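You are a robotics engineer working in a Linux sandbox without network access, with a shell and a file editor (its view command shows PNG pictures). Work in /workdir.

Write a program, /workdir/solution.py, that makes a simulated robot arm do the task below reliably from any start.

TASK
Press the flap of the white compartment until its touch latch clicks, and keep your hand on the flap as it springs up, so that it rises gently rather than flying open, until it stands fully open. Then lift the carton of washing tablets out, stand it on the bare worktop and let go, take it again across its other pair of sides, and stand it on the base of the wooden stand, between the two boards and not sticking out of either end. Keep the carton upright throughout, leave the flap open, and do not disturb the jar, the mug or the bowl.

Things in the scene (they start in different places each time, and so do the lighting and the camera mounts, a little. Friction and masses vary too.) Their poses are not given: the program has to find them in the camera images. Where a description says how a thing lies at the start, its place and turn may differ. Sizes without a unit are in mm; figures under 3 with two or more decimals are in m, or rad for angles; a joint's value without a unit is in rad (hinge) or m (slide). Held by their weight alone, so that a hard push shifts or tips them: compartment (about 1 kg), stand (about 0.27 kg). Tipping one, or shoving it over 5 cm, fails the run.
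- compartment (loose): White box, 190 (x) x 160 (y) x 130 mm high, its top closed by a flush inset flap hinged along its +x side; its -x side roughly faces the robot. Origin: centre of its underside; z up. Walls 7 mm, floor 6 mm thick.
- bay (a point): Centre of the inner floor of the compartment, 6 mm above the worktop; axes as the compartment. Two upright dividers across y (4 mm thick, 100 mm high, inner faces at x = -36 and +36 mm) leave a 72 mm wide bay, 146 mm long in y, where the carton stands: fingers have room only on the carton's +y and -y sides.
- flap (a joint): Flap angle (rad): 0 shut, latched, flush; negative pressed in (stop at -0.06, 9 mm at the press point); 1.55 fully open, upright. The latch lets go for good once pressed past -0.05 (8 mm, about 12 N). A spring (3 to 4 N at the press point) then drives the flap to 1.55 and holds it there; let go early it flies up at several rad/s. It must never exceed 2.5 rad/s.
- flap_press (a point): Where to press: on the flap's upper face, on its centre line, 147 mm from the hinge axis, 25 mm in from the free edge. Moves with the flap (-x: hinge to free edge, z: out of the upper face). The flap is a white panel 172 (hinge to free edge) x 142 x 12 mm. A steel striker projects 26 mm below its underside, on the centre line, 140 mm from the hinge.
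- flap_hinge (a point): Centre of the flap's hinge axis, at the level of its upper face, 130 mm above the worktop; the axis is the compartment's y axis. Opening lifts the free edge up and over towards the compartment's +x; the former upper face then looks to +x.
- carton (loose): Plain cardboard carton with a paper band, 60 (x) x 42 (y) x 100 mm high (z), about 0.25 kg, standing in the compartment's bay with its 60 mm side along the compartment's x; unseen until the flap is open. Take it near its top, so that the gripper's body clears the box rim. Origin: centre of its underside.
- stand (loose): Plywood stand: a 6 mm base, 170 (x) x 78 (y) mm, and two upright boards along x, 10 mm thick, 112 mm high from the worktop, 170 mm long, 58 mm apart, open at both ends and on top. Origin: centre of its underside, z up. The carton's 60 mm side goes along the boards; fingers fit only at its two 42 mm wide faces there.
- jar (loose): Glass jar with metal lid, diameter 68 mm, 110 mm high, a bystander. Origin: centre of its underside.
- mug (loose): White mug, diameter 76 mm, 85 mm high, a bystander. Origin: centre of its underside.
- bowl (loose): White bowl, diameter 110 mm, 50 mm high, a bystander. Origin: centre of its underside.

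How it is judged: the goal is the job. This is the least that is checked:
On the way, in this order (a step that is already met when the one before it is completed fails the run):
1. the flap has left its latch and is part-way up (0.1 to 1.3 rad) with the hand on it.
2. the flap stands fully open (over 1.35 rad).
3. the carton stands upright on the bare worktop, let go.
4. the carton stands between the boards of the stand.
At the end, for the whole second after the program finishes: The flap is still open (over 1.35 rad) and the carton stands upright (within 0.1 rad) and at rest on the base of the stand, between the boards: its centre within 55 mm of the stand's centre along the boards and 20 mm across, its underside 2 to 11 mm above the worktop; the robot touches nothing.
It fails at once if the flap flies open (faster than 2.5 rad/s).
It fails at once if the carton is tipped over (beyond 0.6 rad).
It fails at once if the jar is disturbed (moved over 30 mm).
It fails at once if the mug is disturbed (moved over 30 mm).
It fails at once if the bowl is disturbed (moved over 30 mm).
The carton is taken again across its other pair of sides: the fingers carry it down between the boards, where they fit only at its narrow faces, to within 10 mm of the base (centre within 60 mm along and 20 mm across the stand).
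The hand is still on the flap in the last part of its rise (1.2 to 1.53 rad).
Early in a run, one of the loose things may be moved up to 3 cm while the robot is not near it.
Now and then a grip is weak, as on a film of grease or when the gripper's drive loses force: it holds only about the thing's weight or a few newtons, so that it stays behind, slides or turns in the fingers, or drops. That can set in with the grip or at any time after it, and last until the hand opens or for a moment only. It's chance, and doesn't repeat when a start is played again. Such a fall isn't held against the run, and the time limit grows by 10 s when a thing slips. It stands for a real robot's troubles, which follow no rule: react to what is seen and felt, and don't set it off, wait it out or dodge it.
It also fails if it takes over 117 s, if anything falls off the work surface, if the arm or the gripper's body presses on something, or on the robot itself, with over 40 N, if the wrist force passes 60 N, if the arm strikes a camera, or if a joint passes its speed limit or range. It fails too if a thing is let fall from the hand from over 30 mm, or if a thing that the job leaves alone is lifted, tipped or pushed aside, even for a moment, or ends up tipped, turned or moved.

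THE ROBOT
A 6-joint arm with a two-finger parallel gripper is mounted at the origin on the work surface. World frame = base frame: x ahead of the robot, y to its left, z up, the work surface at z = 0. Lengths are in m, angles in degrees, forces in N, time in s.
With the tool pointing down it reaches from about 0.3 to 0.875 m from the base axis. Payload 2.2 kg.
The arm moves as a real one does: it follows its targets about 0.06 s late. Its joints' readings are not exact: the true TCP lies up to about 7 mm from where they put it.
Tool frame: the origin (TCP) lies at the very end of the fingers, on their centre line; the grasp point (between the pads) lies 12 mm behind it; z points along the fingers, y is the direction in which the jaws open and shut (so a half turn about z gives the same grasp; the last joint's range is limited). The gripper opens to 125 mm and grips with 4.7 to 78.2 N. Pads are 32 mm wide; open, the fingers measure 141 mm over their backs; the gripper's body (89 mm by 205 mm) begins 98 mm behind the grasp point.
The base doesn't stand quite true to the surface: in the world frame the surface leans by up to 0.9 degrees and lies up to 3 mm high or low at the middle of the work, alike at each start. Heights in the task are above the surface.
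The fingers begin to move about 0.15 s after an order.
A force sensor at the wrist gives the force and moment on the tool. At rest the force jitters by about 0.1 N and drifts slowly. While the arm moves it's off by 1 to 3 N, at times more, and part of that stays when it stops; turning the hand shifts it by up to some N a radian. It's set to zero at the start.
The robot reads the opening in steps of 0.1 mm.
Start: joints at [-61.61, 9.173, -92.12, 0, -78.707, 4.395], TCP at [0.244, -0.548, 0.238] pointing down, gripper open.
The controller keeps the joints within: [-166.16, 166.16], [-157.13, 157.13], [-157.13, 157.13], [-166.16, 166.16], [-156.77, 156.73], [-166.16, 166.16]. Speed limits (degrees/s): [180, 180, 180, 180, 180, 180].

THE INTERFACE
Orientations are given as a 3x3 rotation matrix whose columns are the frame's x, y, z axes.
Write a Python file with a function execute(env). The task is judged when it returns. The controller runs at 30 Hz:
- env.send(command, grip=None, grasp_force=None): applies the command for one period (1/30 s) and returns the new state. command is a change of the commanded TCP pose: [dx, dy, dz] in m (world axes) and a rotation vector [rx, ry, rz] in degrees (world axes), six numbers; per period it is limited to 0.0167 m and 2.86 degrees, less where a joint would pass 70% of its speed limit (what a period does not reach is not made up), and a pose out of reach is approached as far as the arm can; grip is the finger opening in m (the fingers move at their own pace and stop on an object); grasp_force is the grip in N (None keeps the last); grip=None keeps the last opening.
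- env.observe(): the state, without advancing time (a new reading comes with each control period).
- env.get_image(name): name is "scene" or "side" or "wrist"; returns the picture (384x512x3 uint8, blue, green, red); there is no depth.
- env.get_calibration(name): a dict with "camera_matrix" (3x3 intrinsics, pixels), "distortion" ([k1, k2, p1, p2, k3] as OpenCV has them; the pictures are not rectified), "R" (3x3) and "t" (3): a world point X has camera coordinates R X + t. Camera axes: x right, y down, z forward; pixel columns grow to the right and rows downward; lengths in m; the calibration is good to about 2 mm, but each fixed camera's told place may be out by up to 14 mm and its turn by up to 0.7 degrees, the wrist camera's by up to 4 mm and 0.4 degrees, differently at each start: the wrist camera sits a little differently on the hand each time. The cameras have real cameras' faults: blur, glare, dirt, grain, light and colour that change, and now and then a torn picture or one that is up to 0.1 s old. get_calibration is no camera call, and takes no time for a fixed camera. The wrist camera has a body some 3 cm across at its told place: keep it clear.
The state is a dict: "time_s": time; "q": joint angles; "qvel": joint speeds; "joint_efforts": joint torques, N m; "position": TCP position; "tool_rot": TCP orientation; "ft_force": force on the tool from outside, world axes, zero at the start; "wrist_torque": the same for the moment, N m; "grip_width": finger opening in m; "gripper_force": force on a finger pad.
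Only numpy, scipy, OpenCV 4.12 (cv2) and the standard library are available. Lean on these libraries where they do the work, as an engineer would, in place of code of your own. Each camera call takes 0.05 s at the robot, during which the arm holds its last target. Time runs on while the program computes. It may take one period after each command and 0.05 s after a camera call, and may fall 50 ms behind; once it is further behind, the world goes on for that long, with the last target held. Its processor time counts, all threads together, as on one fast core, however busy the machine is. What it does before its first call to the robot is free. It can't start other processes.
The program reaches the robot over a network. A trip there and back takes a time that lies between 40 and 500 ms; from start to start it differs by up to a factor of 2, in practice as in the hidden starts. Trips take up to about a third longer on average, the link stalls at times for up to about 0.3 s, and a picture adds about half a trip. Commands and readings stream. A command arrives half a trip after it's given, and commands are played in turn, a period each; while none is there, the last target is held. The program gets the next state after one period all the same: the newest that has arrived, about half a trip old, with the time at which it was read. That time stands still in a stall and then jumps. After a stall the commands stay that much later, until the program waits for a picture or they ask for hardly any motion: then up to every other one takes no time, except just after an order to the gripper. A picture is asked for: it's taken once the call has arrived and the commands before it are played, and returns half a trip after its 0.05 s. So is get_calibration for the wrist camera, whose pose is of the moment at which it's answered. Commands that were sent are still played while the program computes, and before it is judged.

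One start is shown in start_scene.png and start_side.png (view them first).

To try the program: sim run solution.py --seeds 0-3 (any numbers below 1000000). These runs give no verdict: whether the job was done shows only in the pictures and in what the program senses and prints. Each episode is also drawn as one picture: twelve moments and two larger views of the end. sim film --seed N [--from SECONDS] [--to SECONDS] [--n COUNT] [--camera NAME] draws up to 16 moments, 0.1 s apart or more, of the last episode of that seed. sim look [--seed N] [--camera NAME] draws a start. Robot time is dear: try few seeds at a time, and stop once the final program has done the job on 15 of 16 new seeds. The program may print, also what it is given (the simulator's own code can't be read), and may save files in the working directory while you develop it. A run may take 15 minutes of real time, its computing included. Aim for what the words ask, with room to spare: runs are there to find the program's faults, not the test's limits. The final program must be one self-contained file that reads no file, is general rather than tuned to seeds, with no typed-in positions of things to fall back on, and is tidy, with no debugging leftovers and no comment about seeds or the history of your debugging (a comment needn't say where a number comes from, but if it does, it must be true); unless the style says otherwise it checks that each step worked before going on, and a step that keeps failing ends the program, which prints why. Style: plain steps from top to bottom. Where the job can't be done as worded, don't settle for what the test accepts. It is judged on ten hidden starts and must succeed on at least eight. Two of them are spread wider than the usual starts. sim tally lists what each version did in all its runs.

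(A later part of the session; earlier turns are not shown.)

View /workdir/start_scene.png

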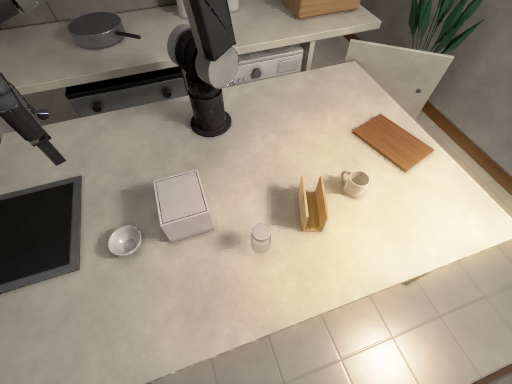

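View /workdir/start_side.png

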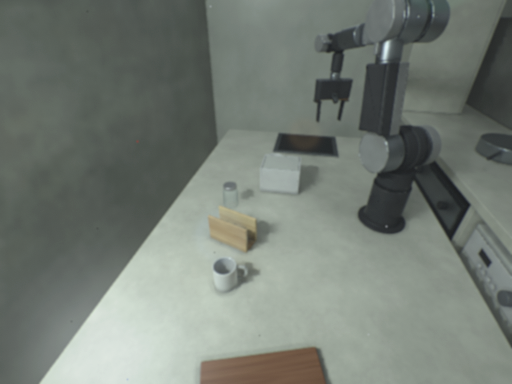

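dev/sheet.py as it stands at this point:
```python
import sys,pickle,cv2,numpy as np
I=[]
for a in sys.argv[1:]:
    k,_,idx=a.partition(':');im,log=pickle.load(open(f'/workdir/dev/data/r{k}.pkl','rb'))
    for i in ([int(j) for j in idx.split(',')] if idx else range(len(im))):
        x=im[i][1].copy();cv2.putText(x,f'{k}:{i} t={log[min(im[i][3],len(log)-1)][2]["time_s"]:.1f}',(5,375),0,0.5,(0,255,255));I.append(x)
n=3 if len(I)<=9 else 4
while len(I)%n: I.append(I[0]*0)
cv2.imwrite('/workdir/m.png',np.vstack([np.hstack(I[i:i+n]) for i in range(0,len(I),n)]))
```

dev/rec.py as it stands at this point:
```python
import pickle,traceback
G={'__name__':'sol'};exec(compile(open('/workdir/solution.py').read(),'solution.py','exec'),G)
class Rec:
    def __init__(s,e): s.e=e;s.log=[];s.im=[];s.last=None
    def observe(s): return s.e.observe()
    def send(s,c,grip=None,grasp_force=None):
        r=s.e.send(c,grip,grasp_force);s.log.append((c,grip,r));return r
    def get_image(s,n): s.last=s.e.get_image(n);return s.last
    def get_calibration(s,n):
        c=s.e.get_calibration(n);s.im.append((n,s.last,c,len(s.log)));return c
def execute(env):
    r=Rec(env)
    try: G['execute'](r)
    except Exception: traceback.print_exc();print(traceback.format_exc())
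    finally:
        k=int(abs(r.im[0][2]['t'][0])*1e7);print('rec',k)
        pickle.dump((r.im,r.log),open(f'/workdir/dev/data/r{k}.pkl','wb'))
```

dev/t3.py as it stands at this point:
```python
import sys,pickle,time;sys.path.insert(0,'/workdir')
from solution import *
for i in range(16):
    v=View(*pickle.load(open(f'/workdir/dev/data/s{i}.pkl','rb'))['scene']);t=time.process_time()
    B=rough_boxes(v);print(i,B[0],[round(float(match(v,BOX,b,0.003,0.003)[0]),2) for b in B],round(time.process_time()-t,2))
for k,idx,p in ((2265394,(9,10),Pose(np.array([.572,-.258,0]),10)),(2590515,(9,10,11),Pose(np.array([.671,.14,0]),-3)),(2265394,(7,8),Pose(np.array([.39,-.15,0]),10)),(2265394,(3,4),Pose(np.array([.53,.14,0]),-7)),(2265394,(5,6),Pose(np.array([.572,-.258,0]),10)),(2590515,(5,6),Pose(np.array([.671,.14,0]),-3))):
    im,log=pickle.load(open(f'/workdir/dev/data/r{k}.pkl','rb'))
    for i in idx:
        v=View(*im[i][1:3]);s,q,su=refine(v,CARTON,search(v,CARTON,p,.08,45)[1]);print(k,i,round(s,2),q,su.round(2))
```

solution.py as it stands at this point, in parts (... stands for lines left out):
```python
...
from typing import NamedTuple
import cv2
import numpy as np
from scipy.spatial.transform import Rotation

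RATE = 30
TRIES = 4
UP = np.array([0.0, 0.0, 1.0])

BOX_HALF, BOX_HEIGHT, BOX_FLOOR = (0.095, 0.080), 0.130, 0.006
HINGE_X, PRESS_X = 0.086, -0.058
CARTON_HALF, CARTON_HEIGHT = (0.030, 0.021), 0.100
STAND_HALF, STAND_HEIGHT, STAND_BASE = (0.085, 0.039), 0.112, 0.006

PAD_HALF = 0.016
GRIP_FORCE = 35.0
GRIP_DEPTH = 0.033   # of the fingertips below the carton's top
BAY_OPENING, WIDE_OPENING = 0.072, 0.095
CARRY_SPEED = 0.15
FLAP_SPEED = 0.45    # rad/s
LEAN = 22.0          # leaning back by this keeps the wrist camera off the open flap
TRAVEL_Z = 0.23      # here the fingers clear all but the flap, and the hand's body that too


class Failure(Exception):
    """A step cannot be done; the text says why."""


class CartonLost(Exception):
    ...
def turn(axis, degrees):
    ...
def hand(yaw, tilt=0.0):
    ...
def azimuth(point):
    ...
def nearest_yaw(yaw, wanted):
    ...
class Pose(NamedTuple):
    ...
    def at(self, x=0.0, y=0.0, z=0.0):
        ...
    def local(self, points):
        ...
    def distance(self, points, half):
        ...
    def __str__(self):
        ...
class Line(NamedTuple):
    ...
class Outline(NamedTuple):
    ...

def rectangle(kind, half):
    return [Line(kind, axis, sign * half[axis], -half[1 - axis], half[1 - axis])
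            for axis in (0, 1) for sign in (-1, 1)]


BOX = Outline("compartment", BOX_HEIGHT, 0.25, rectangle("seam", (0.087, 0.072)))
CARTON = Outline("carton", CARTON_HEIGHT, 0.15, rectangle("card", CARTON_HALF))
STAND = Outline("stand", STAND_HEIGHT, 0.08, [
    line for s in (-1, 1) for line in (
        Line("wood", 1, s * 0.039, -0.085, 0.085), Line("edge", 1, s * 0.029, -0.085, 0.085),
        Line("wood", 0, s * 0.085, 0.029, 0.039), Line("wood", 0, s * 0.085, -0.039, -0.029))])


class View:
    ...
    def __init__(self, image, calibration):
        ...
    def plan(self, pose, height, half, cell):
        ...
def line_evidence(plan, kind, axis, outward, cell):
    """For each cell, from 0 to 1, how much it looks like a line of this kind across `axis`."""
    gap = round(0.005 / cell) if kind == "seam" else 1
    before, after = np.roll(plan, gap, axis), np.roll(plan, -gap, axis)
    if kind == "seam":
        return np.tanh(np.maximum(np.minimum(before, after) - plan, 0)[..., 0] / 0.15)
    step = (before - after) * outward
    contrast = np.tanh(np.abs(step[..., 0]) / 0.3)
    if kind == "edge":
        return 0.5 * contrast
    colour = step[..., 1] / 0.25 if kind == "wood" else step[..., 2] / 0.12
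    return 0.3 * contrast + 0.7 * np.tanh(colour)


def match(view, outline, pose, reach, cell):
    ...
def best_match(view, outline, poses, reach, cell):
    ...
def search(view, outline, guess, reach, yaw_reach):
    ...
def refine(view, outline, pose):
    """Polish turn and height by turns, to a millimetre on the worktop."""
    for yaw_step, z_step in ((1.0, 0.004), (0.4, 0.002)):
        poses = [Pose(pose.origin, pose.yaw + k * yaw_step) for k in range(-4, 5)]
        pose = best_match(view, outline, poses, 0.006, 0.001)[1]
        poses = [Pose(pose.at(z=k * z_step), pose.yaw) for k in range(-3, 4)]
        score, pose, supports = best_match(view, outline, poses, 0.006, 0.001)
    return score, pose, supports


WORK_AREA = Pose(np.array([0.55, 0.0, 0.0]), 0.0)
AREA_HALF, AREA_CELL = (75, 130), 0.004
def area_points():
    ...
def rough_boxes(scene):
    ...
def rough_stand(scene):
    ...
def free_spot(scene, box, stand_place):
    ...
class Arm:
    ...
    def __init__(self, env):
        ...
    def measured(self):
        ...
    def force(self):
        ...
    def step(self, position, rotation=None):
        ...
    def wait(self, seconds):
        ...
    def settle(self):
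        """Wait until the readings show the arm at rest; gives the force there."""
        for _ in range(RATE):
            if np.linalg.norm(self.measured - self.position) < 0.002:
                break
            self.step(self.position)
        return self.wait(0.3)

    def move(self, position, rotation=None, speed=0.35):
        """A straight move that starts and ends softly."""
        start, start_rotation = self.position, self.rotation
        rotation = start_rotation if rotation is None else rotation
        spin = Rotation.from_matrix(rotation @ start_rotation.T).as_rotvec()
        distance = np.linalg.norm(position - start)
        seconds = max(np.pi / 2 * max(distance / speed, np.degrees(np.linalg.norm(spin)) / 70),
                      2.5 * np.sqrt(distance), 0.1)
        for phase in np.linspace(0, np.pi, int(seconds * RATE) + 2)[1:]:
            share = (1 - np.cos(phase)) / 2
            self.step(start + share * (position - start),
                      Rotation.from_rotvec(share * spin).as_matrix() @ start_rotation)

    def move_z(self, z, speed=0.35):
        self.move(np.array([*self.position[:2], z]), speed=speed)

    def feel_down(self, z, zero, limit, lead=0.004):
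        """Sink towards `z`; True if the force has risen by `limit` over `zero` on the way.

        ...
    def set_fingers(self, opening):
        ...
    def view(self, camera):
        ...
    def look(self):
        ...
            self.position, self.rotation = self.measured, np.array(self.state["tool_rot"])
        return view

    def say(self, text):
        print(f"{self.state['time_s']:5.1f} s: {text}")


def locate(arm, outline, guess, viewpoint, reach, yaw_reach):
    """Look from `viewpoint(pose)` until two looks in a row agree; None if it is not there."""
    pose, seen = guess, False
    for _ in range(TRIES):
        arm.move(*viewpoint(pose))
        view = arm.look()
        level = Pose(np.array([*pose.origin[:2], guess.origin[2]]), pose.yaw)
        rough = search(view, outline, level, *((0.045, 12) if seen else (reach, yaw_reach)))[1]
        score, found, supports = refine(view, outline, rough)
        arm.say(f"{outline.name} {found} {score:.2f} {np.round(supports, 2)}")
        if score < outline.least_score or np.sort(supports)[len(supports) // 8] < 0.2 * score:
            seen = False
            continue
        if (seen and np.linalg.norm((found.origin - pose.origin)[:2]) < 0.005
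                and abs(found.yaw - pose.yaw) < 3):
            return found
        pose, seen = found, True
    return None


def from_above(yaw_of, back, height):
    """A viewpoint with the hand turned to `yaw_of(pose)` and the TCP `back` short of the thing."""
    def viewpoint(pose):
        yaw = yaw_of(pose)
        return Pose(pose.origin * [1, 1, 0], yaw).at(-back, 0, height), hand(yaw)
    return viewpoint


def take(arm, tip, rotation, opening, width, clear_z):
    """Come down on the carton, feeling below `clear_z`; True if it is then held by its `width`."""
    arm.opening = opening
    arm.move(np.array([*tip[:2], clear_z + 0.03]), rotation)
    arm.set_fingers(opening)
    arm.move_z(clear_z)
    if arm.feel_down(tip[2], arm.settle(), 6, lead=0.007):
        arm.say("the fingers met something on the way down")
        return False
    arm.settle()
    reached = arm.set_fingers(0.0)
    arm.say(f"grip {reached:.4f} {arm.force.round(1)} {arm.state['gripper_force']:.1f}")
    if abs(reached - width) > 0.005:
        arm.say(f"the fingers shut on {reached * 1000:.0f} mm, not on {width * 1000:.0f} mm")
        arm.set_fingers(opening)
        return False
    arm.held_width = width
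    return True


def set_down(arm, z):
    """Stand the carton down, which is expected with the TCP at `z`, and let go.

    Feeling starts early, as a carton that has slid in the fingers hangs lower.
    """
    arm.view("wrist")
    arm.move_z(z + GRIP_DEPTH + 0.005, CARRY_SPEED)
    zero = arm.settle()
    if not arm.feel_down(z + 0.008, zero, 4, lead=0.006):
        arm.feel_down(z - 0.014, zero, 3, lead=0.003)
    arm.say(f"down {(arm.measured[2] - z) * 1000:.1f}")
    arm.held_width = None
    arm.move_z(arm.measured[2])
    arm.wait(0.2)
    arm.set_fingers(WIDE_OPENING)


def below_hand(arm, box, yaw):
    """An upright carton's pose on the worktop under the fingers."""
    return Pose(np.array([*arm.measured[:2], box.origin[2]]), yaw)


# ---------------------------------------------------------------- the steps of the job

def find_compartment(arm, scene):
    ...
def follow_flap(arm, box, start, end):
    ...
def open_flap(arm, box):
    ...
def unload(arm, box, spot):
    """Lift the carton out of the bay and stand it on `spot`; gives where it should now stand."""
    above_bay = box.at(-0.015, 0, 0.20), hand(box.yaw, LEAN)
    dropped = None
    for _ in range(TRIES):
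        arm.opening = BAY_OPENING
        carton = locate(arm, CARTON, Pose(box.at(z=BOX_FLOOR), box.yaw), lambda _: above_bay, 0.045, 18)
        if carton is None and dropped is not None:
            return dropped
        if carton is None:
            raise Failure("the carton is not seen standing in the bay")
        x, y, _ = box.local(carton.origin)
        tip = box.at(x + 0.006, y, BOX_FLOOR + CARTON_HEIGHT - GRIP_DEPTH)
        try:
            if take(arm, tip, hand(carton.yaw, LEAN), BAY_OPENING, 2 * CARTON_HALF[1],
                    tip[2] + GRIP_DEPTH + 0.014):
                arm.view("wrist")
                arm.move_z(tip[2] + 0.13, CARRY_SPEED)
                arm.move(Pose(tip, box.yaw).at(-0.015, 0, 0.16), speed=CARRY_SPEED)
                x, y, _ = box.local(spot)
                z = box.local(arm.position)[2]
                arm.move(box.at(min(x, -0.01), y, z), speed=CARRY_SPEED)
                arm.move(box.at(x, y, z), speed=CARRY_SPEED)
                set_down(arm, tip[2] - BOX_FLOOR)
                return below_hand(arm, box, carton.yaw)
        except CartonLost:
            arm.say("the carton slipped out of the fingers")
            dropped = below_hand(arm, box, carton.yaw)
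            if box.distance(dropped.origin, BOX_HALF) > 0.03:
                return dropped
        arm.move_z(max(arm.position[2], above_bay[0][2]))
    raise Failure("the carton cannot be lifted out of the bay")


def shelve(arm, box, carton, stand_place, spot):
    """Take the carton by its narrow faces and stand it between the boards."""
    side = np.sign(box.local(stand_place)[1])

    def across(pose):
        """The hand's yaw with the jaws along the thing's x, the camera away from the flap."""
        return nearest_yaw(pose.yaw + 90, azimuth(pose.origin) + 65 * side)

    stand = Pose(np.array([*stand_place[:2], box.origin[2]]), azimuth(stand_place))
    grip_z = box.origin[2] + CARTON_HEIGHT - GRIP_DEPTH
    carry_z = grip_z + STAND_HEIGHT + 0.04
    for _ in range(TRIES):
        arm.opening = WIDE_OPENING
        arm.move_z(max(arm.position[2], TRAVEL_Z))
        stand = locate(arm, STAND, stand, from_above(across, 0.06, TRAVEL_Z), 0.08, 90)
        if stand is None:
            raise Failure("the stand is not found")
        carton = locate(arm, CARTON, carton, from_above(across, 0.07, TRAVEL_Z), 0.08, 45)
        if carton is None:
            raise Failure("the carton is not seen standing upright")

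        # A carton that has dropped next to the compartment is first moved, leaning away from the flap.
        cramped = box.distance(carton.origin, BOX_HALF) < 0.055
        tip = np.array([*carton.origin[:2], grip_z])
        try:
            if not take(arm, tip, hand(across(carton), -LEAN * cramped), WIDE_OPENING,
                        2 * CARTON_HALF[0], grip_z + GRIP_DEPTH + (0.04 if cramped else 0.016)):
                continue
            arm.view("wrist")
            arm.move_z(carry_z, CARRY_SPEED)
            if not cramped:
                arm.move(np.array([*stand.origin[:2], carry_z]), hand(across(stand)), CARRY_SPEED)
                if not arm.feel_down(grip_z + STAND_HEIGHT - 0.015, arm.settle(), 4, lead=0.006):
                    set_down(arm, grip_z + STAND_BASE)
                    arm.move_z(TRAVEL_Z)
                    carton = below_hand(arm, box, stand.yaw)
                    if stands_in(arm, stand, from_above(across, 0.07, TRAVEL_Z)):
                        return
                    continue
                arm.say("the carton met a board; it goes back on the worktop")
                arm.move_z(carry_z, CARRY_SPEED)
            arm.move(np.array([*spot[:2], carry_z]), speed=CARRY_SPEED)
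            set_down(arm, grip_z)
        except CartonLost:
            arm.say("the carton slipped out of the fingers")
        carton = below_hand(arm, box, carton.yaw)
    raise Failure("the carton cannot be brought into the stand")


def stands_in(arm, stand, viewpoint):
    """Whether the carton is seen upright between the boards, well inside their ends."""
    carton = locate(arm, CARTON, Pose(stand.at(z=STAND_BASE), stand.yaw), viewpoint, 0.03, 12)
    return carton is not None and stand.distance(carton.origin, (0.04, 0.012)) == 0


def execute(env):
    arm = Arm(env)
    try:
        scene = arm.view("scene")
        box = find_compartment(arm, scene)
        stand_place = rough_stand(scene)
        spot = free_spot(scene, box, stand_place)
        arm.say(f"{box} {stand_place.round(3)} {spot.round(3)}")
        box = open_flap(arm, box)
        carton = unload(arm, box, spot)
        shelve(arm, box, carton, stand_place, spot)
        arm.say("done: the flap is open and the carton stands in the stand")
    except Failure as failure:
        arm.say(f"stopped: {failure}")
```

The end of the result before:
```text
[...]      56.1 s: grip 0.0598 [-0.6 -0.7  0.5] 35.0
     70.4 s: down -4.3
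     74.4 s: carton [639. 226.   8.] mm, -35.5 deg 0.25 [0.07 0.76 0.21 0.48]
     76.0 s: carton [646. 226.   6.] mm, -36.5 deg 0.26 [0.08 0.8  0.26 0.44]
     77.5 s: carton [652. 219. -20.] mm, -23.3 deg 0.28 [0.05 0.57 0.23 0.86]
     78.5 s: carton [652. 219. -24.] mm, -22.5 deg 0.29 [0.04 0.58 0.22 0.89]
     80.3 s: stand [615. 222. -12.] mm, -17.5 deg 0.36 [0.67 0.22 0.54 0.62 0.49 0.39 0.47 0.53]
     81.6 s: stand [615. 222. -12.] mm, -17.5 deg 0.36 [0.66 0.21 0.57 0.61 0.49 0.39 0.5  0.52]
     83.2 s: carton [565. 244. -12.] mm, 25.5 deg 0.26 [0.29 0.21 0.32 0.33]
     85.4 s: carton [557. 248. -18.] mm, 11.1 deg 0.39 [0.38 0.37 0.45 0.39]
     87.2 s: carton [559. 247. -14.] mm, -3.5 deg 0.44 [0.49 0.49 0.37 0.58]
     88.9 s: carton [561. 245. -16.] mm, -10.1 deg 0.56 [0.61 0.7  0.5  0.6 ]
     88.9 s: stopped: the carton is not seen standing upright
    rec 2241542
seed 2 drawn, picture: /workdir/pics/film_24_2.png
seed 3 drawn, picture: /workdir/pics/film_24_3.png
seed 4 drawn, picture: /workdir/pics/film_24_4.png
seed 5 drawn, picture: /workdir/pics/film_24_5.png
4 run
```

```bash
cd /workdir; python3 dev/sheet.py 2143961:5,10,12,13 2168025:5,10,12,13 2318059:2,6,13,14 2241542:7,10,12,13
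```

View /workdir/m.png

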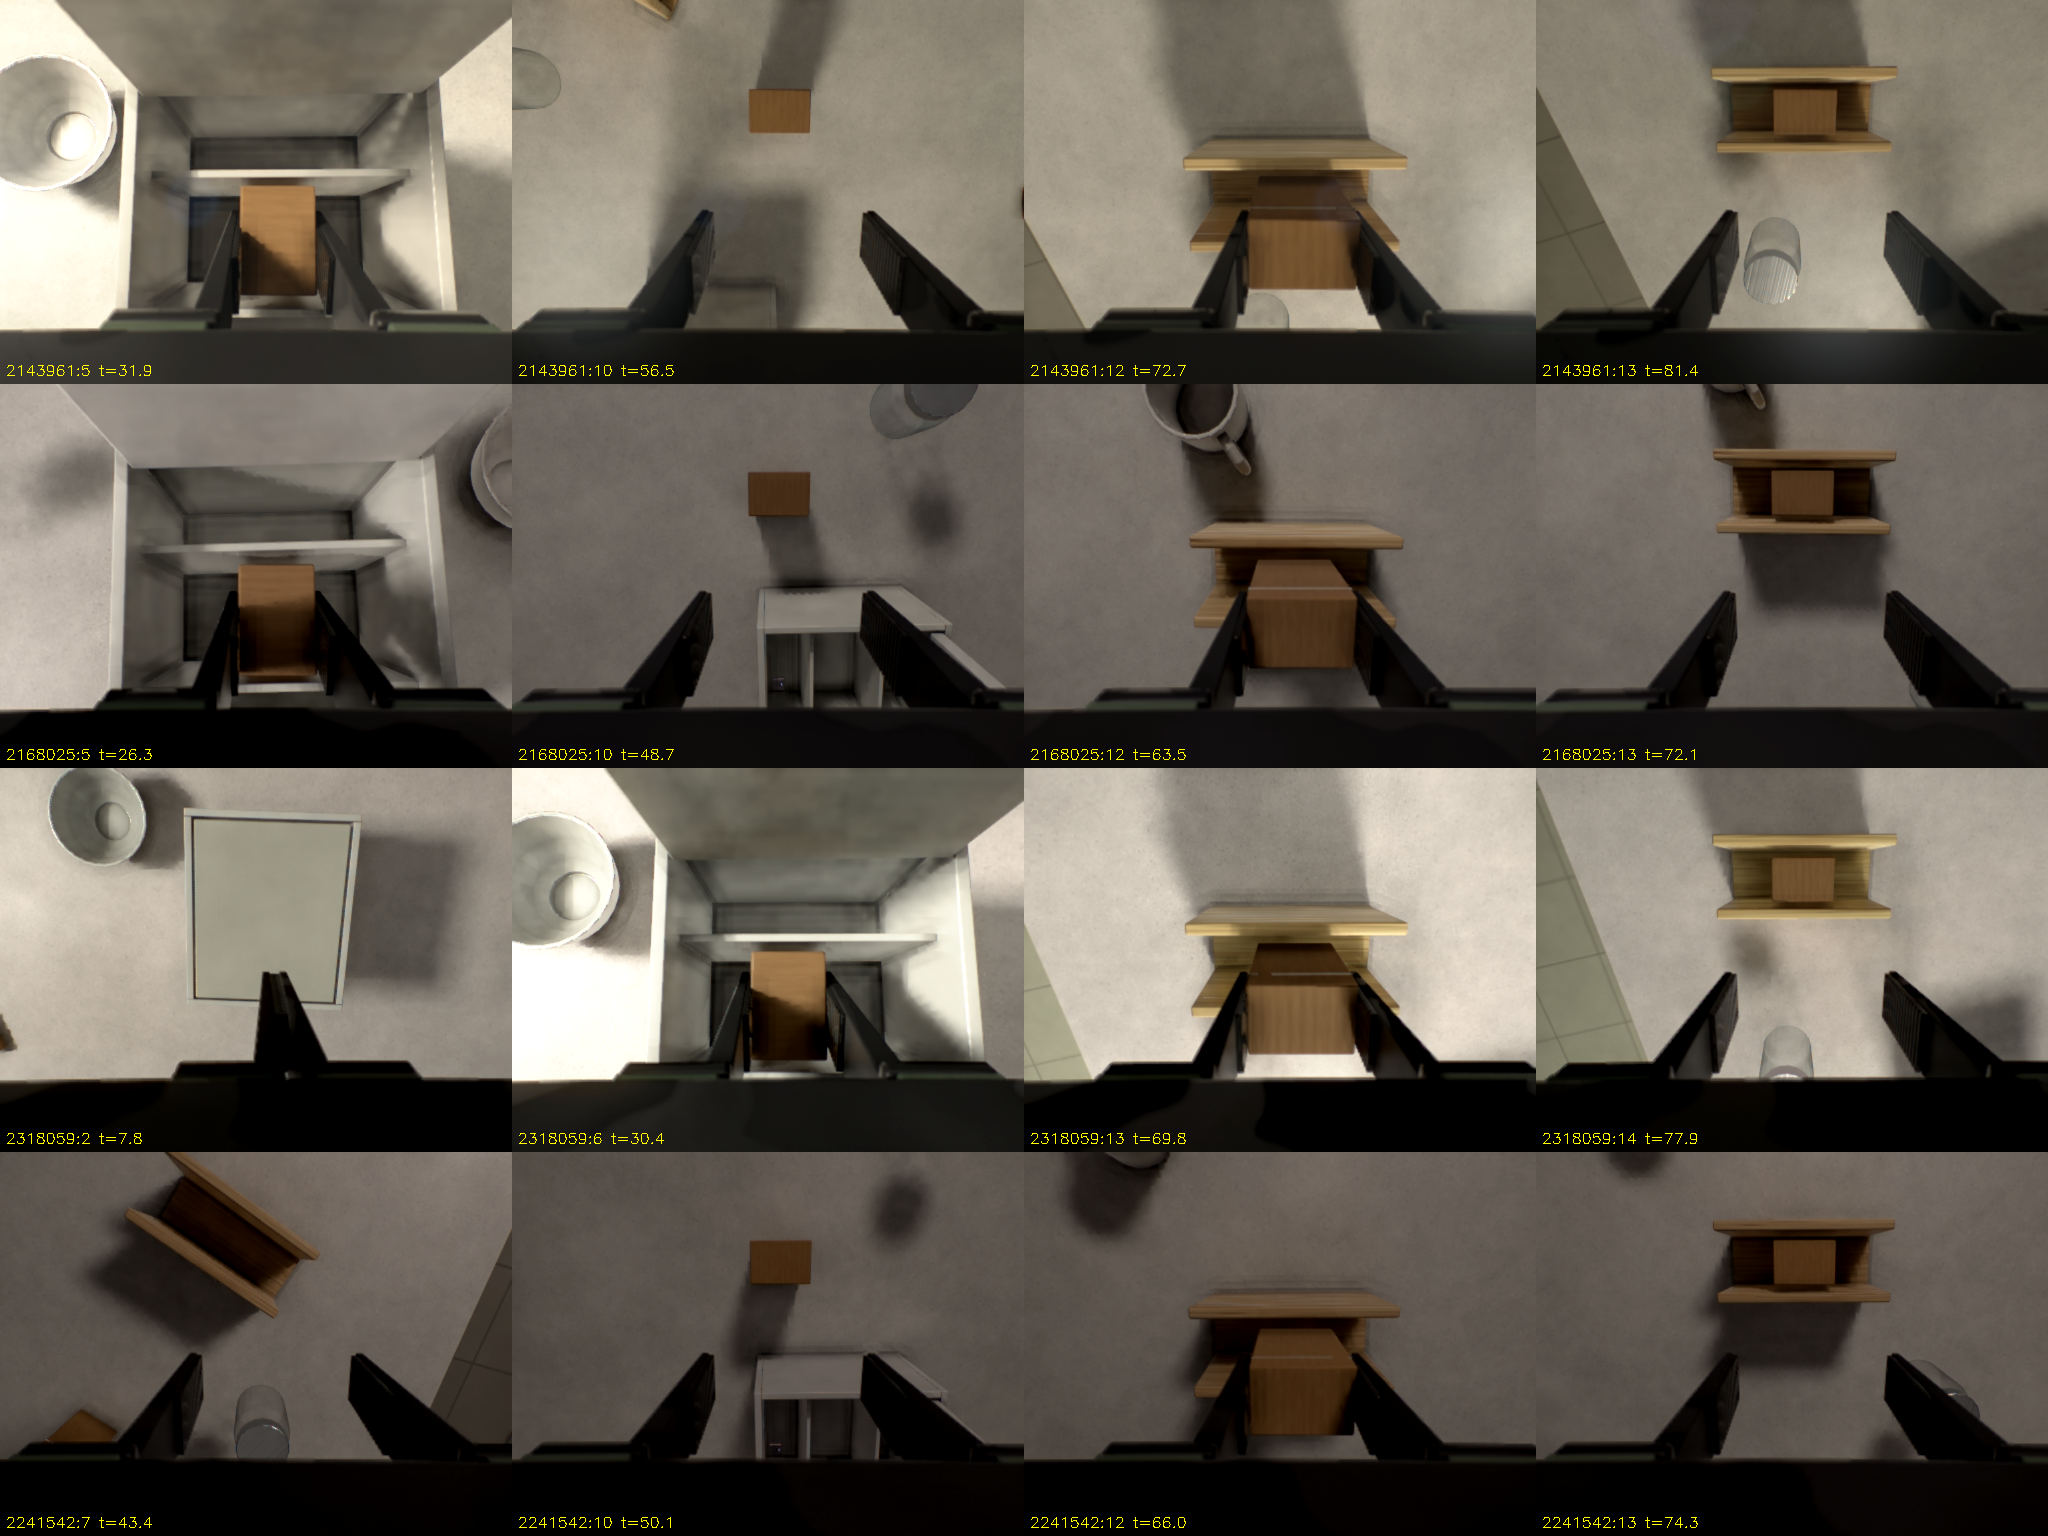

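```bash
cd /workdir; python3 - <<'E'
s=open('solution.py').read()
def rep(a,b):
    global s
    assert s.count(a)==1,a
    s=s.replace(a,b)
rep('''    step = (before - after) * outward
    contrast = np.tanh(np.abs(step[..., 0]) / 0.3)
    if kind == "edge":
        return 0.5 * contrast
    colour = step[..., 1] / 0.25 if kind == "wood" else step[..., 2] / 0.12
    return 0.3 * contrast + 0.7 * np.tanh(colour)''','''    step = (before - after) * outward / np.float32([0.3, 0.25, 0.12])
    if kind == "edge":
        return 0.6 * np.tanh(np.linalg.norm(step, axis=-1))
    return 0.3 * np.tanh(np.abs(step[..., 0])) + 0.7 * np.tanh(step[..., 1 if kind == "wood" else 2])''')
rep('''CARTON_HEIGHT, 0.15, rectangle("card", CARTON_HALF))''','''CARTON_HEIGHT, 0.3, rectangle("card", CARTON_HALF))
CARTON_ON_WOOD = Outline("carton", CARTON_HEIGHT, 0.15, rectangle("edge", CARTON_HALF))''')
rep('''    """Polish turn and height by turns, to a millimetre on the worktop."""
    for yaw_step, z_step in ((1.0, 0.004), (0.4, 0.002)):
        poses = [Pose(pose.origin, pose.yaw + k * yaw_step) for k in range(-4, 5)]
        pose = best_match(view, outline, poses, 0.006, 0.001)[1]
        poses = [Pose(pose.at(z=k * z_step), pose.yaw) for k in range(-3, 4)]
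        score, pose, supports = best_match(view, outline, poses, 0.006, 0.001)
''','''    """Polish place, turn and height on ever finer grids."""
    for steps, yaw_step, z_step in ((2, 1.6, 0.006), (1, 0.8, 0.003), (1, 0.4, 0.0015)):
        grid = range(-steps, steps + 1)
        poses = [Pose(pose.at(z=i * z_step), pose.yaw + j * yaw_step) for i in grid for j in grid]
        score, pose, supports = best_match(view, outline, poses, 0.005, 0.001)
''')
open('solution.py','w').write(s)
E
cat > dev/t3.py <<'E'
import sys,pickle,time;sys.path.insert(0,'/workdir')
from solution import *
P=lambda x,y,a,z=0:Pose(np.array([x,y,z])/1000,a)
for o,r,yr,k,idx,p in [(CARTON_ON_WOOD,.055,9,*a) for a in ((2265394,(5,9,10),P(572,-258,10)),(2590515,(5,9,10,11),P(671,140,-3)),(2143961,(8,13,14,15),P(644,-162,-17)),(2168025,(8,13,14,15),P(587,311,-12)),(2318059,(9,14,15),P(671,-219,-12)),(2241542,(8,13,14,15),P(615,222,-18)))]+[(BOX,.07,15,2318059,(1,2,3),P(500,240,0)),(BOX,.07,15,2143961,(1,2),P(470,320,10)),(STAND,.08,90,2241542,(7,8),P(663,201,17)),(STAND,.08,90,2168025,(7,8),P(597,321,28))]:
    im,log=pickle.load(open(f'/workdir/dev/data/r{k}.pkl','rb'))
    for i in idx:
        t=time.process_time();v=View(*im[i][1:3]);s,q,su=refine(v,o,search(v,o,p,r,yr)[1]);print(o.name,k,i,round(s,2),q,(p.local(q.origin)*1000).round(),su.round(2),round(time.process_time()-t,2))
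E
python3 dev/t3.py
```

```text
carton 2265394 5 0.23 [ 541. -272.    5.] mm, 10.8 deg [-33.  -8.   5.] [0.48 0.05 0.56 0.26] 0.23
carton 2265394 9 0.44 [ 573. -257.    0.] mm, 9.8 deg [1. 1. 0.] [0.41 0.51 0.55 0.4 ] 0.19
carton 2265394 10 0.42 [ 573. -257.    3.] mm, 9.8 deg [1. 1. 3.] [0.44 0.51 0.56 0.36] 0.25
carton 2590515 5 0.25 [708. 144. -15.] mm, -6.2 deg [ 37.   6. -15.] [0.11 0.46 0.21 0.55] 0.21
carton 2590515 9 0.52 [668. 139. -12.] mm, -2.2 deg [ -3.  -1. -12.] [0.59 0.49 0.52 0.6 ] 0.21
carton 2590515 10 0.5 [668. 140.  -6.] mm, -3.8 deg [-3. -0. -6.] [0.59 0.45 0.51 0.6 ] 0.22
carton 2590515 11 0.52 [666. 138. -10.] mm, -1.6 deg [ -5.  -2. -10.] [0.59 0.47 0.52 0.59] 0.23
carton 2143961 8 0.25 [ 676. -178.   16.] mm, -16.8 deg [36. -6. 16.] [0.02 0.51 0.59 0.45] 0.21
carton 2143961 13 0.46 [ 644. -160.    3.] mm, -18.0 deg [-1.  2.  3.] [0.5  0.52 0.58 0.4 ] 0.21
carton 2143961 14 0.46 [ 644. -160.    0.] mm, -18.8 deg [-1.  2.  0.] [0.5  0.5  0.58 0.41] 0.21
carton 2143961 15 0.47 [ 644. -160.    4.] mm, -17.8 deg [-1.  2.  4.] [0.49 0.5  0.58 0.42] 0.2
carton 2168025 8 0.3 [622. 309.   0.] mm, -17.0 deg [34.  6.  0.] [0.1  0.56 0.47 0.54] 0.15
carton 2168025 13 0.56 [587. 313. -12.] mm, -13.6 deg [ -1.   2. -12.] [0.59 0.59 0.53 0.59] 0.13
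carton 2168025 14 0.57 [586. 313.  -2.] mm, -13.0 deg [-2.  2. -1.] [0.59 0.57 0.55 0.6 ] 0.14
carton 2168025 15 0.56 [586. 314.   2.] mm, -12.4 deg [-2.  3.  1.] [0.57 0.58 0.54 0.59] 0.14
carton 2318059 9 0.22 [ 708. -234.   -9.] mm, -10.6 deg [40. -7. -9.] [0.02 0.44 0.56 0.35] 0.14
carton 2318059 14 0.41 [ 672. -218.   -1.] mm, -12.0 deg [ 1.  1. -1.] [0.35 0.49 0.5  0.49] 0.14
carton 2318059 15 0.42 [ 672. -217.   -3.] mm, -12.0 deg [ 1.  2. -3.] [0.34 0.49 0.54 0.47] 0.17
carton 2241542 8 0.33 [582. 240.  16.] mm, -10.2 deg [-38.   7.  16.] [0.57 0.12 0.58 0.55] 0.18
carton 2241542 13 0.58 [615. 223.  -9.] mm, -18.0 deg [-0.  1. -9.] [0.6  0.6  0.56 0.6 ] 0.18
carton 2241542 14 0.58 [617. 221.  -5.] mm, -19.0 deg [ 2. -0. -5.] [0.58 0.59 0.58 0.6 ] 0.2
carton 2241542 15 0.59 [617. 222.  -3.] mm, -18.2 deg [ 2.  0. -3.] [0.59 0.59 0.58 0.6 ] 0.2
compartment 2318059 1 0.83 [506. 241. -13.] mm, 1.6 deg [  6.   1. -13.] [0.71 0.98 0.97 0.99] 0.35
compartment 2318059 2 0.82 [506. 240. -13.] mm, 1.0 deg [  6.  -0. -13.] [0.68 0.98 0.98 0.99] 0.38
compartment 2318059 3 0.83 [506. 241. -13.] mm, 1.0 deg [  6.   1. -13.] [0.7  0.98 0.97 0.99] 0.26
compartment 2143961 1 0.82 [463. 312. -12.] mm, 10.6 deg [ -8.  -7. -12.] [0.68 0.98 0.98 1.  ] 0.38
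compartment 2143961 2 0.84 [463. 311. -12.] mm, 11.0 deg [ -8.  -8. -12.] [0.71 0.99 0.99 1.  ] 0.42
stand 2241542 7 0.35 [614. 223.  -9.] mm, -17.4 deg [-41.  36.  -9.] [0.65 0.19 0.47 0.55 0.39 0.51 0.47 0.51] 1.66
stand 2241542 8 0.36 [615. 222. -12.] mm, -17.4 deg [-40.  34. -12.] [0.69 0.17 0.55 0.54 0.48 0.56 0.49 0.5 ] 1.6
stand 2168025 7 0.28 [588. 310. -12.] mm, -12.0 deg [-13.  -6. -12.] [0.37 0.17 0.41 0.3  0.32 0.49 0.45 0.46] 1.38
stand 2168025 8 0.28 [587. 311. -12.] mm, -12.2 deg [-14.  -4. -12.] [0.36 0.16 0.44 0.43 0.31 0.51 0.45 0.47] 1.43
```

```bash
cd /workdir; python3 - <<'E'
s=open('solution.py').read()
def rep(a,b):
    global s
    assert s.count(a)==1,a
    s=s.replace(a,b)
rep('CARTON_HEIGHT, 0.15, rectangle("edge"','CARTON_HEIGHT, 0.27, rectangle("edge"')
rep('''TRAVEL_Z = 0.23      # here the fingers clear all but the flap, and the hand's body that too''','''OVER_FLAP = 0.325    # a TCP height that clears the open flap''')
rep('2.5 * np.sqrt(distance)','2.0 * np.sqrt(distance)');rep('/ 70),','/ 80),')
rep('rotation=None, speed=0.35','rotation=None, speed=0.4');rep('z, speed=0.35','z, speed=0.4')
s=s.replace('0, 0.33))','0, OVER_FLAP))')
s=s.replace('    arm.view("wrist")\n    arm.move_z(z +','    arm.move_z(z +').replace('                arm.view("wrist")\n','')
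a=s.index('def locate(');b=s.index('def from_above')
s=s[:a]+'''def locate(arm, outline, guess, viewpoint, reach, yaw_reach):
    """Look from `viewpoint(pose)` until two looks in a row agree; None if it is not there."""
    pose, seen = guess, False
    for look in range(TRIES):
        arm.move(*viewpoint(pose))
        view = arm.look()
        if seen:
            rough = search(view, outline, pose, min(reach, 0.045), min(yaw_reach, 9))[1]
        else:
            rough = search(view, outline, guess, reach, yaw_reach)[1]
        score, found, supports = refine(view, outline, rough)
        arm.say(f"{outline.name} {found} {score:.2f} {np.round(supports, 2)}")
        seen = score > outline.least_score and np.sort(supports)[len(supports) // 8] > 0.2 * score
        agrees = np.linalg.norm((found.origin - pose.origin)[:2]) < 0.005 and abs(found.yaw - pose.yaw) < 3
        if seen and agrees and look > 0:
            return found
        if score > outline.least_score / 2:
            pose = found
    return None


'''+s[b:]
rep('''    if abs(reached - width) > 0.005:
        arm.say(f"the fingers shut on {reached * 1000:.0f} mm, not on {width * 1000:.0f} mm")''','''    if abs(reached - width) > 0.005 or arm.state["gripper_force"] < GRIP_FORCE / 2:
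        arm.say(f"bad grip: {reached * 1000:.0f} mm at {arm.state['gripper_force']:.0f} N")''')
a=s.index('def shelve(');b=s.index('def execute')
s=s[:a]+'''def shelve(arm, box, carton, stand_place, spot):
    """Take the carton by its narrow faces and stand it between the boards."""
    side = np.sign(box.local(stand_place)[1])

    def across(pose):
        """The hand's yaw with the jaws along the thing's x, the camera away from the flap."""
        return nearest_yaw(pose.yaw + 90, azimuth(pose.origin) + 65 * side)

    ground = box.origin[2]
    grip_z = ground + CARTON_HEIGHT - GRIP_DEPTH
    carry_z = grip_z + STAND_HEIGHT + 0.04
    overhead = from_above(across, 0.07, ground + OVER_FLAP)
    flap = Pose(box.at(HINGE_X - 0.006), box.yaw)
    stand = Pose(np.array([*stand_place[:2], ground]), azimuth(stand_place))

    for attempt in range(TRIES):
        arm.opening = WIDE_OPENING
        arm.move_z(ground + OVER_FLAP)
        stand = locate(arm, STAND, stand, overhead, *((0.05, 21) if attempt else (0.09, 90)))
        if stand is None:
            raise Failure("the stand is not found")
        found = None
        if stand.distance(carton.origin, STAND_HALF) == 0:
            found = locate(arm, CARTON_ON_WOOD, Pose(carton.origin, stand.yaw), overhead, 0.04, 9)
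        carton = found or locate(arm, CARTON, carton, overhead, 0.09, 45)
        if carton is None:
            raise Failure("the carton is not seen standing upright")

        # A carton that has dropped beside the flap is first moved off, with the hand leaning away.
        cramped = flap.distance(carton.origin, FLAP_HALF) < 0.115
        rotation = hand(across(carton), -LEAN if cramped else 0)
        by_box = box.distance(carton.origin, BOX_HALF) < 0.06
        arm.move(np.array([*carton.origin[:2], arm.position[2]]), rotation)
        try:
            if not take(arm, np.array([*carton.origin[:2], grip_z]), rotation, WIDE_OPENING,
                        2 * CARTON_HALF[0], ground + (BOX_HEIGHT if by_box else CARTON_HEIGHT) + 0.016):
                continue
            arm.move_z(carry_z, CARRY_SPEED)
            if not cramped:
                arm.move(np.array([*stand.origin[:2], carry_z]), hand(across(stand)), CARRY_SPEED)
                if not arm.feel_down(grip_z + STAND_HEIGHT - 0.015, arm.settle(), 4, lead=0.006):
                    set_down(arm, grip_z + STAND_BASE)
                    break
                arm.say("the carton met a board; it goes back on the worktop")
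                arm.move_z(carry_z, CARRY_SPEED)
            arm.move(np.array([*spot[:2], carry_z]), speed=CARRY_SPEED)
            set_down(arm, grip_z)
        except CartonLost:
            arm.say("the carton slipped out of the fingers")
        carton = below_hand(arm, box)
        carton = Pose(carton.origin, carton.yaw + 90)
    else:
        raise Failure("the carton cannot be brought into the stand")

    arm.move_z(ground + OVER_FLAP)
    carton = locate(arm, CARTON_ON_WOOD, stand, overhead, 0.021, 9)
    if carton is None:
        raise Failure("the carton was let go in the stand, but is not seen standing there")
    arm.say(f"the carton stands {np.round(stand.local(carton.origin)[:2] * 1000)} mm from the stand's centre")


'''+s[b:]
rep('''def below_hand(arm, box, yaw):
    """An upright carton's pose on the worktop under the fingers."""
    return Pose(np.array([*arm.measured[:2], box.origin[2]]), yaw)''','''def below_hand(arm, box, turned):
    """An upright carton's pose on the worktop under the fingers, `turned` from the hand's yaw."""
    return Pose(np.array([*arm.measured[:2], box.origin[2]]), azimuth(arm.rotation[:, 0]) + turned)''')
s=s.replace('below_hand(arm, box, carton.yaw)','below_hand(arm, box, 0)')
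rep('''        carton = below_hand(arm, box)
        carton = Pose(carton.origin, carton.yaw + 90)
''','''        carton = below_hand(arm, box, 90)
''')
rep('HINGE_X, PRESS_X = 0.086, -0.058','HINGE_X, PRESS_X, FLAP_HALF = 0.086, -0.058, (0.006, 0.071)')
rep('''        arm.move(*viewpoint(pose))
        view = arm.look()''','''        arm.move(*viewpoint(pose))
        view = arm.look()''')
open('solution.py','w').write(s)
E
sim run dev/rec.py --seeds 6-11
```

```text
seed 6: ran (80.2 s, 0.76 s of it while the program computed)
  peaks (forces smoothed over 0.04 s; joint_speed as a share of its limit): {'wrist_N': 23.71, 'joint_speed': 0.43}
  printed:
      5.8 s: compartment [508. 203.  -6.] mm, 15.5 deg 0.80 [0.67 0.97 0.98 0.93]
      7.6 s: compartment [508. 203.  -6.] mm, 15.5 deg 0.84 [0.74 0.97 0.99 0.94]
      7.6 s: [508. 203.  -6.] mm, 15.5 deg [ 0.591 -0.214  0.   ] [ 0.422 -0.044  0.   ]
     11.2 s: touch -0.0062
     12.9 s: pressed [-7.  -2.1 22. ] -0.0100
     14.6 s: spring [0.7 0.7 1.9]
     18.8 s: last push [1.2 0.4 1.6]
     22.6 s: carton [508. 190.  -0.] mm, 13.9 deg 0.51 [0.47 0.49 0.6  0.54]
     23.9 s: carton [508. 190.  -0.] mm, 13.7 deg 0.50 [0.47 0.46 0.61 0.53]
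     30.0 s: grip 0.0418 [-0.6  0.1 -0.4] 34.9
     40.0 s: down 2.4
     46.4 s: stand [ 590. -207.   -3.] mm, -5.7 deg 0.33 [0.49 0.5  0.36 0.4  0.43 0.39 0.19 0.4 ]
     48.9 s: stand [ 590. -207.   -3.] mm, -5.7 deg 0.39 [0.43 0.36 0.4  0.43 0.44 0.4  0.36 0.42]
     51.7 s: carton [418. -44.  -3.] mm, 13.3 deg 0.63 [0.74 0.66 0.57 0.73]
     53.5 s: carton [418. -44.  -2.] mm, 13.3 deg 0.63 [0.72 0.68 0.57 0.72]
     60.2 s: grip 0.0598 [-0.3  0.3  0.4] 35.0
     72.7 s: down 4.8
     77.0 s: carton [ 590. -205.    6.] mm, -5.9 deg 0.49 [0.49 0.54 0.55 0.45]
     78.6 s: carton [ 590. -205.    3.] mm, -6.5 deg 0.47 [0.5  0.56 0.56 0.42]
     78.6 s: the carton stands [-0.  2.] mm from the stand's centre
     78.6 s: done: the flap is open and the carton stands in the stand
    rec 2493361
seed 7: ran (67.79 s, 0.77 s of it while the program computed)
  peaks (forces smoothed over 0.04 s; joint_speed as a share of its limit): {'wrist_N': 23.36, 'joint_speed': 0.49}
  printed:
      3.9 s: compartment [ 524. -200.   -4.] mm, -16.7 deg 0.85 [0.73 0.99 1.   1.  ]
      5.1 s: compartment [ 524. -200.   -4.] mm, -16.7 deg 0.84 [0.7  0.99 1.   1.  ]
      5.1 s: [ 524. -200.   -4.] mm, -16.7 deg [0.433 0.202 0.   ] [0.654 0.168 0.   ]
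      7.8 s: touch -0.0014
      9.1 s: pressed [-6.1  3.5 21.7] -0.0098
     10.8 s: spring [-0.4 -0.1  3.3]
     14.8 s: last push [ 1.2 -0.9  2.4]
     17.9 s: carton [ 522. -205.   14.] mm, -17.9 deg 0.62 [0.57 0.59 0.71 0.7 ]
     18.8 s: carton [ 522. -205.   15.] mm, -18.1 deg 0.63 [0.6  0.6  0.71 0.69]
     23.4 s: grip 0.0420 [-0.5 -0.4 -0.6] 34.6
     34.5 s: down -5.3
     40.2 s: stand [425. 173.  -6.] mm, 13.8 deg 0.30 [0.41 0.22 0.32 0.39 0.37 0.41 0.35 0.44]
     42.0 s: stand [425. 176. -16.] mm, 14.2 deg 0.35 [0.46 0.32 0.32 0.32 0.31 0.4  0.34 0.37]
     44.2 s: carton [649. 170.  -7.] mm, -18.1 deg 0.58 [0.66 0.61 0.53 0.64]
     45.4 s: carton [650. 169. -15.] mm, -17.3 deg 0.63 [0.72 0.7  0.58 0.66]
     51.1 s: grip 0.0598 [-0.7  0.1 -0.2] 34.9
     61.9 s: down -1.4
     65.4 s: carton [424. 177.  -4.] mm, 14.2 deg 0.55 [0.55 0.59 0.6  0.53]
     66.3 s: carton [424. 178.  -6.] mm, 14.4 deg 0.55 [0.55 0.58 0.59 0.53]
     66.3 s: the carton stands [0. 2.] mm from the stand's centre
     66.3 s: done: the flap is open and the carton stands in the stand
    rec 2402360
seed 8: ran (74.69 s, 0.68 s of it while the program computed)
  peaks (forces smoothed over 0.04 s; joint_speed as a share of its limit): {'wrist_N': 23.98, 'joint_speed': 0.44}
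  printed:
      5.5 s: compartment [473. 176.  -8.] mm, -6.3 deg 0.78 [0.61 0.98 0.99 1.  ]
      7.2 s: compartment [473. 176.  -9.] mm, -6.3 deg 0.85 [0.74 0.97 0.99 0.98]
      7.2 s: [473. 176.  -9.] mm, -6.3 deg [ 0.51  -0.276  0.   ] [ 0.398 -0.144  0.   ]
     10.5 s: touch -0.0063
     12.2 s: pressed [-6.8 -2.3 22.6] -0.0100
     14.0 s: spring [-0.4  0.6  2.9]
     18.0 s: last push [1.4 0.3 2.4]
     21.5 s: carton [472. 170.  12.] mm, -7.5 deg 0.62 [0.58 0.6  0.7  0.68]
     22.7 s: carton [472. 169.  10.] mm, -6.3 deg 0.63 [0.6  0.59 0.75 0.65]
     28.6 s: grip 0.0420 [ 0.3 -0.  -0.5] 34.6
     38.5 s: down 3.3
     44.6 s: stand [ 488. -259.   -2.] mm, -4.5 deg 0.43 [0.46 0.55 0.43 0.42 0.49 0.46 0.43 0.37]
     46.9 s: stand [ 487. -258.   -2.] mm, -4.5 deg 0.40 [0.5  0.38 0.4  0.37 0.45 0.5  0.45 0.34]
     49.3 s: carton [ 397. -143.   -5.] mm, -7.7 deg 0.68 [0.8  0.75 0.61 0.77]
     50.6 s: carton [ 397. -143.   -0.] mm, -7.3 deg 0.69 [0.77 0.79 0.62 0.75]
     56.9 s: grip 0.0598 [-0.8  0.2  1.2] 35.0
     68.1 s: down 1.1
     72.0 s: carton [ 488. -258.    6.] mm, -4.9 deg 0.57 [0.56 0.58 0.59 0.57]
     73.2 s: carton [ 488. -258.    6.] mm, -5.1 deg 0.57 [0.56 0.57 0.59 0.59]
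     73.2 s: the carton stands [1. 0.] mm from the stand's centre
     73.2 s: done: the flap is open and the carton stands in the stand
    rec 1972898
seed 9: ran (68.75 s, 0.65 s of it while the program computed)
  peaks (forces smoothed over 0.04 s; joint_speed as a share of its limit): {'wrist_N': 24.23, 'joint_speed': 0.34}
  printed:
      3.8 s: compartment [ 458. -231.   -3.] mm, 4.9 deg 0.84 [0.72 0.99 0.99 1.  ]
      5.0 s: compartment [ 458. -231.   -1.] mm, 4.5 deg 0.84 [0.71 0.98 0.99 0.99]
      5.0 s: [ 458. -231.   -1.] mm, 4.5 deg [0.559 0.308 0.   ] [ 0.462 -0.02   0.   ]
      7.9 s: touch -0.0008
      9.2 s: pressed [-5.5  4.8 23.1] -0.0097
     10.9 s: spring [-0.7 -0.4  3.4]
     14.8 s: last push [1.5 0.4 2.4]
     17.9 s: carton [ 457. -232.   16.] mm, 2.9 deg 0.49 [0.49 0.41 0.65 0.6 ]
     18.9 s: carton [ 457. -232.   17.] mm, 2.5 deg 0.49 [0.53 0.4  0.65 0.6 ]
     24.2 s: grip 0.0418 [ 0.1  0.1 -1.1] 35.0
     33.2 s: down -3.3
     38.9 s: stand [582. 301. -10.] mm, 17.5 deg 0.24 [0.48 0.09 0.29 0.5  0.31 0.46 0.28 0.32]
     40.5 s: stand [582. 301.  -8.] mm, 17.7 deg 0.23 [0.47 0.09 0.41 0.46 0.33 0.35 0.25 0.31]
     43.0 s: carton [459. -17.  -7.] mm, 3.3 deg 0.55 [0.55 0.64 0.52 0.57]
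     44.2 s: carton [458. -17.  -4.] mm, 2.5 deg 0.57 [0.58 0.63 0.55 0.6 ]
     49.7 s: grip 0.0598 [-2.2  0.2  0.2] 35.0
     62.5 s: down -5.4
     66.0 s: carton [585. 300.   2.] mm, 17.7 deg 0.46 [0.53 0.43 0.44 0.51]
     67.3 s: carton [585. 301.  -7.] mm, 17.5 deg 0.47 [0.53 0.42 0.45 0.59]
     67.3 s: the carton stands [ 2. -0.] mm from the stand's centre
     67.3 s: done: the flap is open and the carton stands in the stand
    rec 2481329
seed 10: ran (73.31 s, 0.88 s of it while the program computed)
  peaks (forces smoothed over 0.04 s; joint_speed as a share of its limit): {'wrist_N': 23.78, 'joint_speed': 0.47}
  printed:
      5.9 s: compartment [509. 308. -14.] mm, 7.3 deg 0.81 [0.66 0.98 0.99 1.  ]
      7.2 s: compartment [510. 308. -12.] mm, 7.7 deg 0.84 [0.72 0.99 0.99 0.99]
      7.2 s: [510. 308. -12.] mm, 7.7 deg [ 0.512 -0.32   0.   ] [ 0.462 -0.008  0.   ]
     10.0 s: touch -0.0079
     11.4 s: pressed [-6.6 -3.4 22.6] -0.0100
     13.1 s: spring [-0.2  0.7  2.6]
     17.0 s: last push [1.4 0.  2.1]
     20.2 s: carton [513. 314.   7.] mm, 7.3 deg 0.57 [0.55 0.84 0.62 0.5 ]
     21.3 s: carton [513. 314.   7.] mm, 6.5 deg 0.56 [0.51 0.84 0.62 0.48]
     26.2 s: grip 0.0419 [ 0.2 -0.8 -0.9] 34.7
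     35.7 s: down 3.3
     41.5 s: stand [ 494. -350.   -2.] mm, 14.2 deg 0.27 [0.42 0.21 0.25 0.21 0.28 0.37 0.31 0.37]
     43.9 s: stand [ 493. -346.   -6.] mm, 14.6 deg 0.34 [0.5  0.37 0.29 0.38 0.28 0.4  0.31 0.41]
     45.4 s: stand [ 493. -345.   -8.] mm, 14.6 deg 0.33 [0.38 0.32 0.3  0.35 0.3  0.47 0.3  0.37]
     48.0 s: carton [463.  -6.  -9.] mm, 6.5 deg 0.67 [0.75 0.72 0.63 0.69]
     49.3 s: carton [464.  -6.  -8.] mm, 6.5 deg 0.63 [0.74 0.69 0.56 0.7 ]
     55.1 s: grip 0.0598 [-0.3 -0.5 -1.6] 35.0
     66.9 s: down 3.5
     70.5 s: carton [ 498. -342.   -2.] mm, 15.0 deg 0.41 [0.36 0.45 0.4  0.52]
     71.8 s: carton [ 498. -342.   -0.] mm, 14.0 deg 0.35 [0.3  0.45 0.39 0.39]
     71.8 s: the carton stands [5. 1.] mm from the stand's centre
     71.8 s: done: the flap is open and the carton stands in the stand
    rec 2636267
seed 11: ran (77.03 s, 0.89 s of it while the program computed)
  peaks (forces smoothed over 0.04 s; joint_speed as a share of its limit): {'wrist_N': 22.84, 'joint_speed': 0.31}
  printed:
      5.7 s: compartment [519. 181. -10.] mm, -34.1 deg 0.81 [0.66 0.98 0.99 0.99]
      7.4 s: compartment [520. 180. -10.] mm, -34.1 deg 0.85 [0.73 0.99 0.99 1.  ]
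      7.4 s: [520. 180. -10.] mm, -34.1 deg [ 0.612 -0.239  0.   ] [ 0.442 -0.1    0.   ]
     10.6 s: touch -0.0067
     12.2 s: pressed [-5.3 -2.1 20.8] -0.0099
     14.1 s: spring [-0.7  1.2  3.3]
     18.1 s: last push [ 1.  -0.2  2.6]
     21.7 s: carton [518. 178.  11.] mm, -33.5 deg 0.58 [0.76 0.51 0.68 0.56]
     22.9 s: carton [518. 178.  11.] mm, -33.5 deg 0.58 [0.76 0.51 0.68 0.57]
     28.4 s: grip 0.0418 [-0.5 -0.1 -0.1] 35.0
     39.1 s: down 2.6
     44.5 s: stand [ 595. -184.   -8.] mm, -14.1 deg 0.34 [0.35 0.52 0.39 0.38 0.3  0.33 0.34 0.3 ]
     46.7 s: stand [ 595. -184.   -8.] mm, -13.7 deg 0.35 [0.42 0.44 0.41 0.39 0.29 0.4  0.32 0.38]
     49.2 s: carton [442. -93.  -7.] mm, -33.1 deg 0.53 [0.64 0.59 0.52 0.49]
     50.8 s: carton [442. -94.  -7.] mm, -33.5 deg 0.56 [0.65 0.59 0.54 0.54]
     58.2 s: grip 0.0598 [-0.3  0.6 -0.2] 35.0
     69.9 s: down 0.6
     73.9 s: carton [ 593. -183.    4.] mm, -13.7 deg 0.48 [0.52 0.55 0.58 0.42]
     75.5 s: carton [ 593. -182.   -2.] mm, -13.5 deg 0.49 [0.54 0.54 0.56 0.45]
     75.5 s: the carton stands [-2.  2.] mm from the stand's centre
     75.5 s: done: the flap is open and the carton stands in the stand
    rec 1958818
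seed 6 drawn, picture: /workdir/pics/film_30_6.png
seed 7 drawn, picture: /workdir/pics/film_30_7.png
seed 8 drawn, picture: /workdir/pics/film_30_8.png
seed 9 drawn, picture: /workdir/pics/film_30_9.png
seed 10 drawn, picture: /workdir/pics/film_30_10.png
seed 11 drawn, picture: /workdir/pics/film_30_11.png
6 run
```

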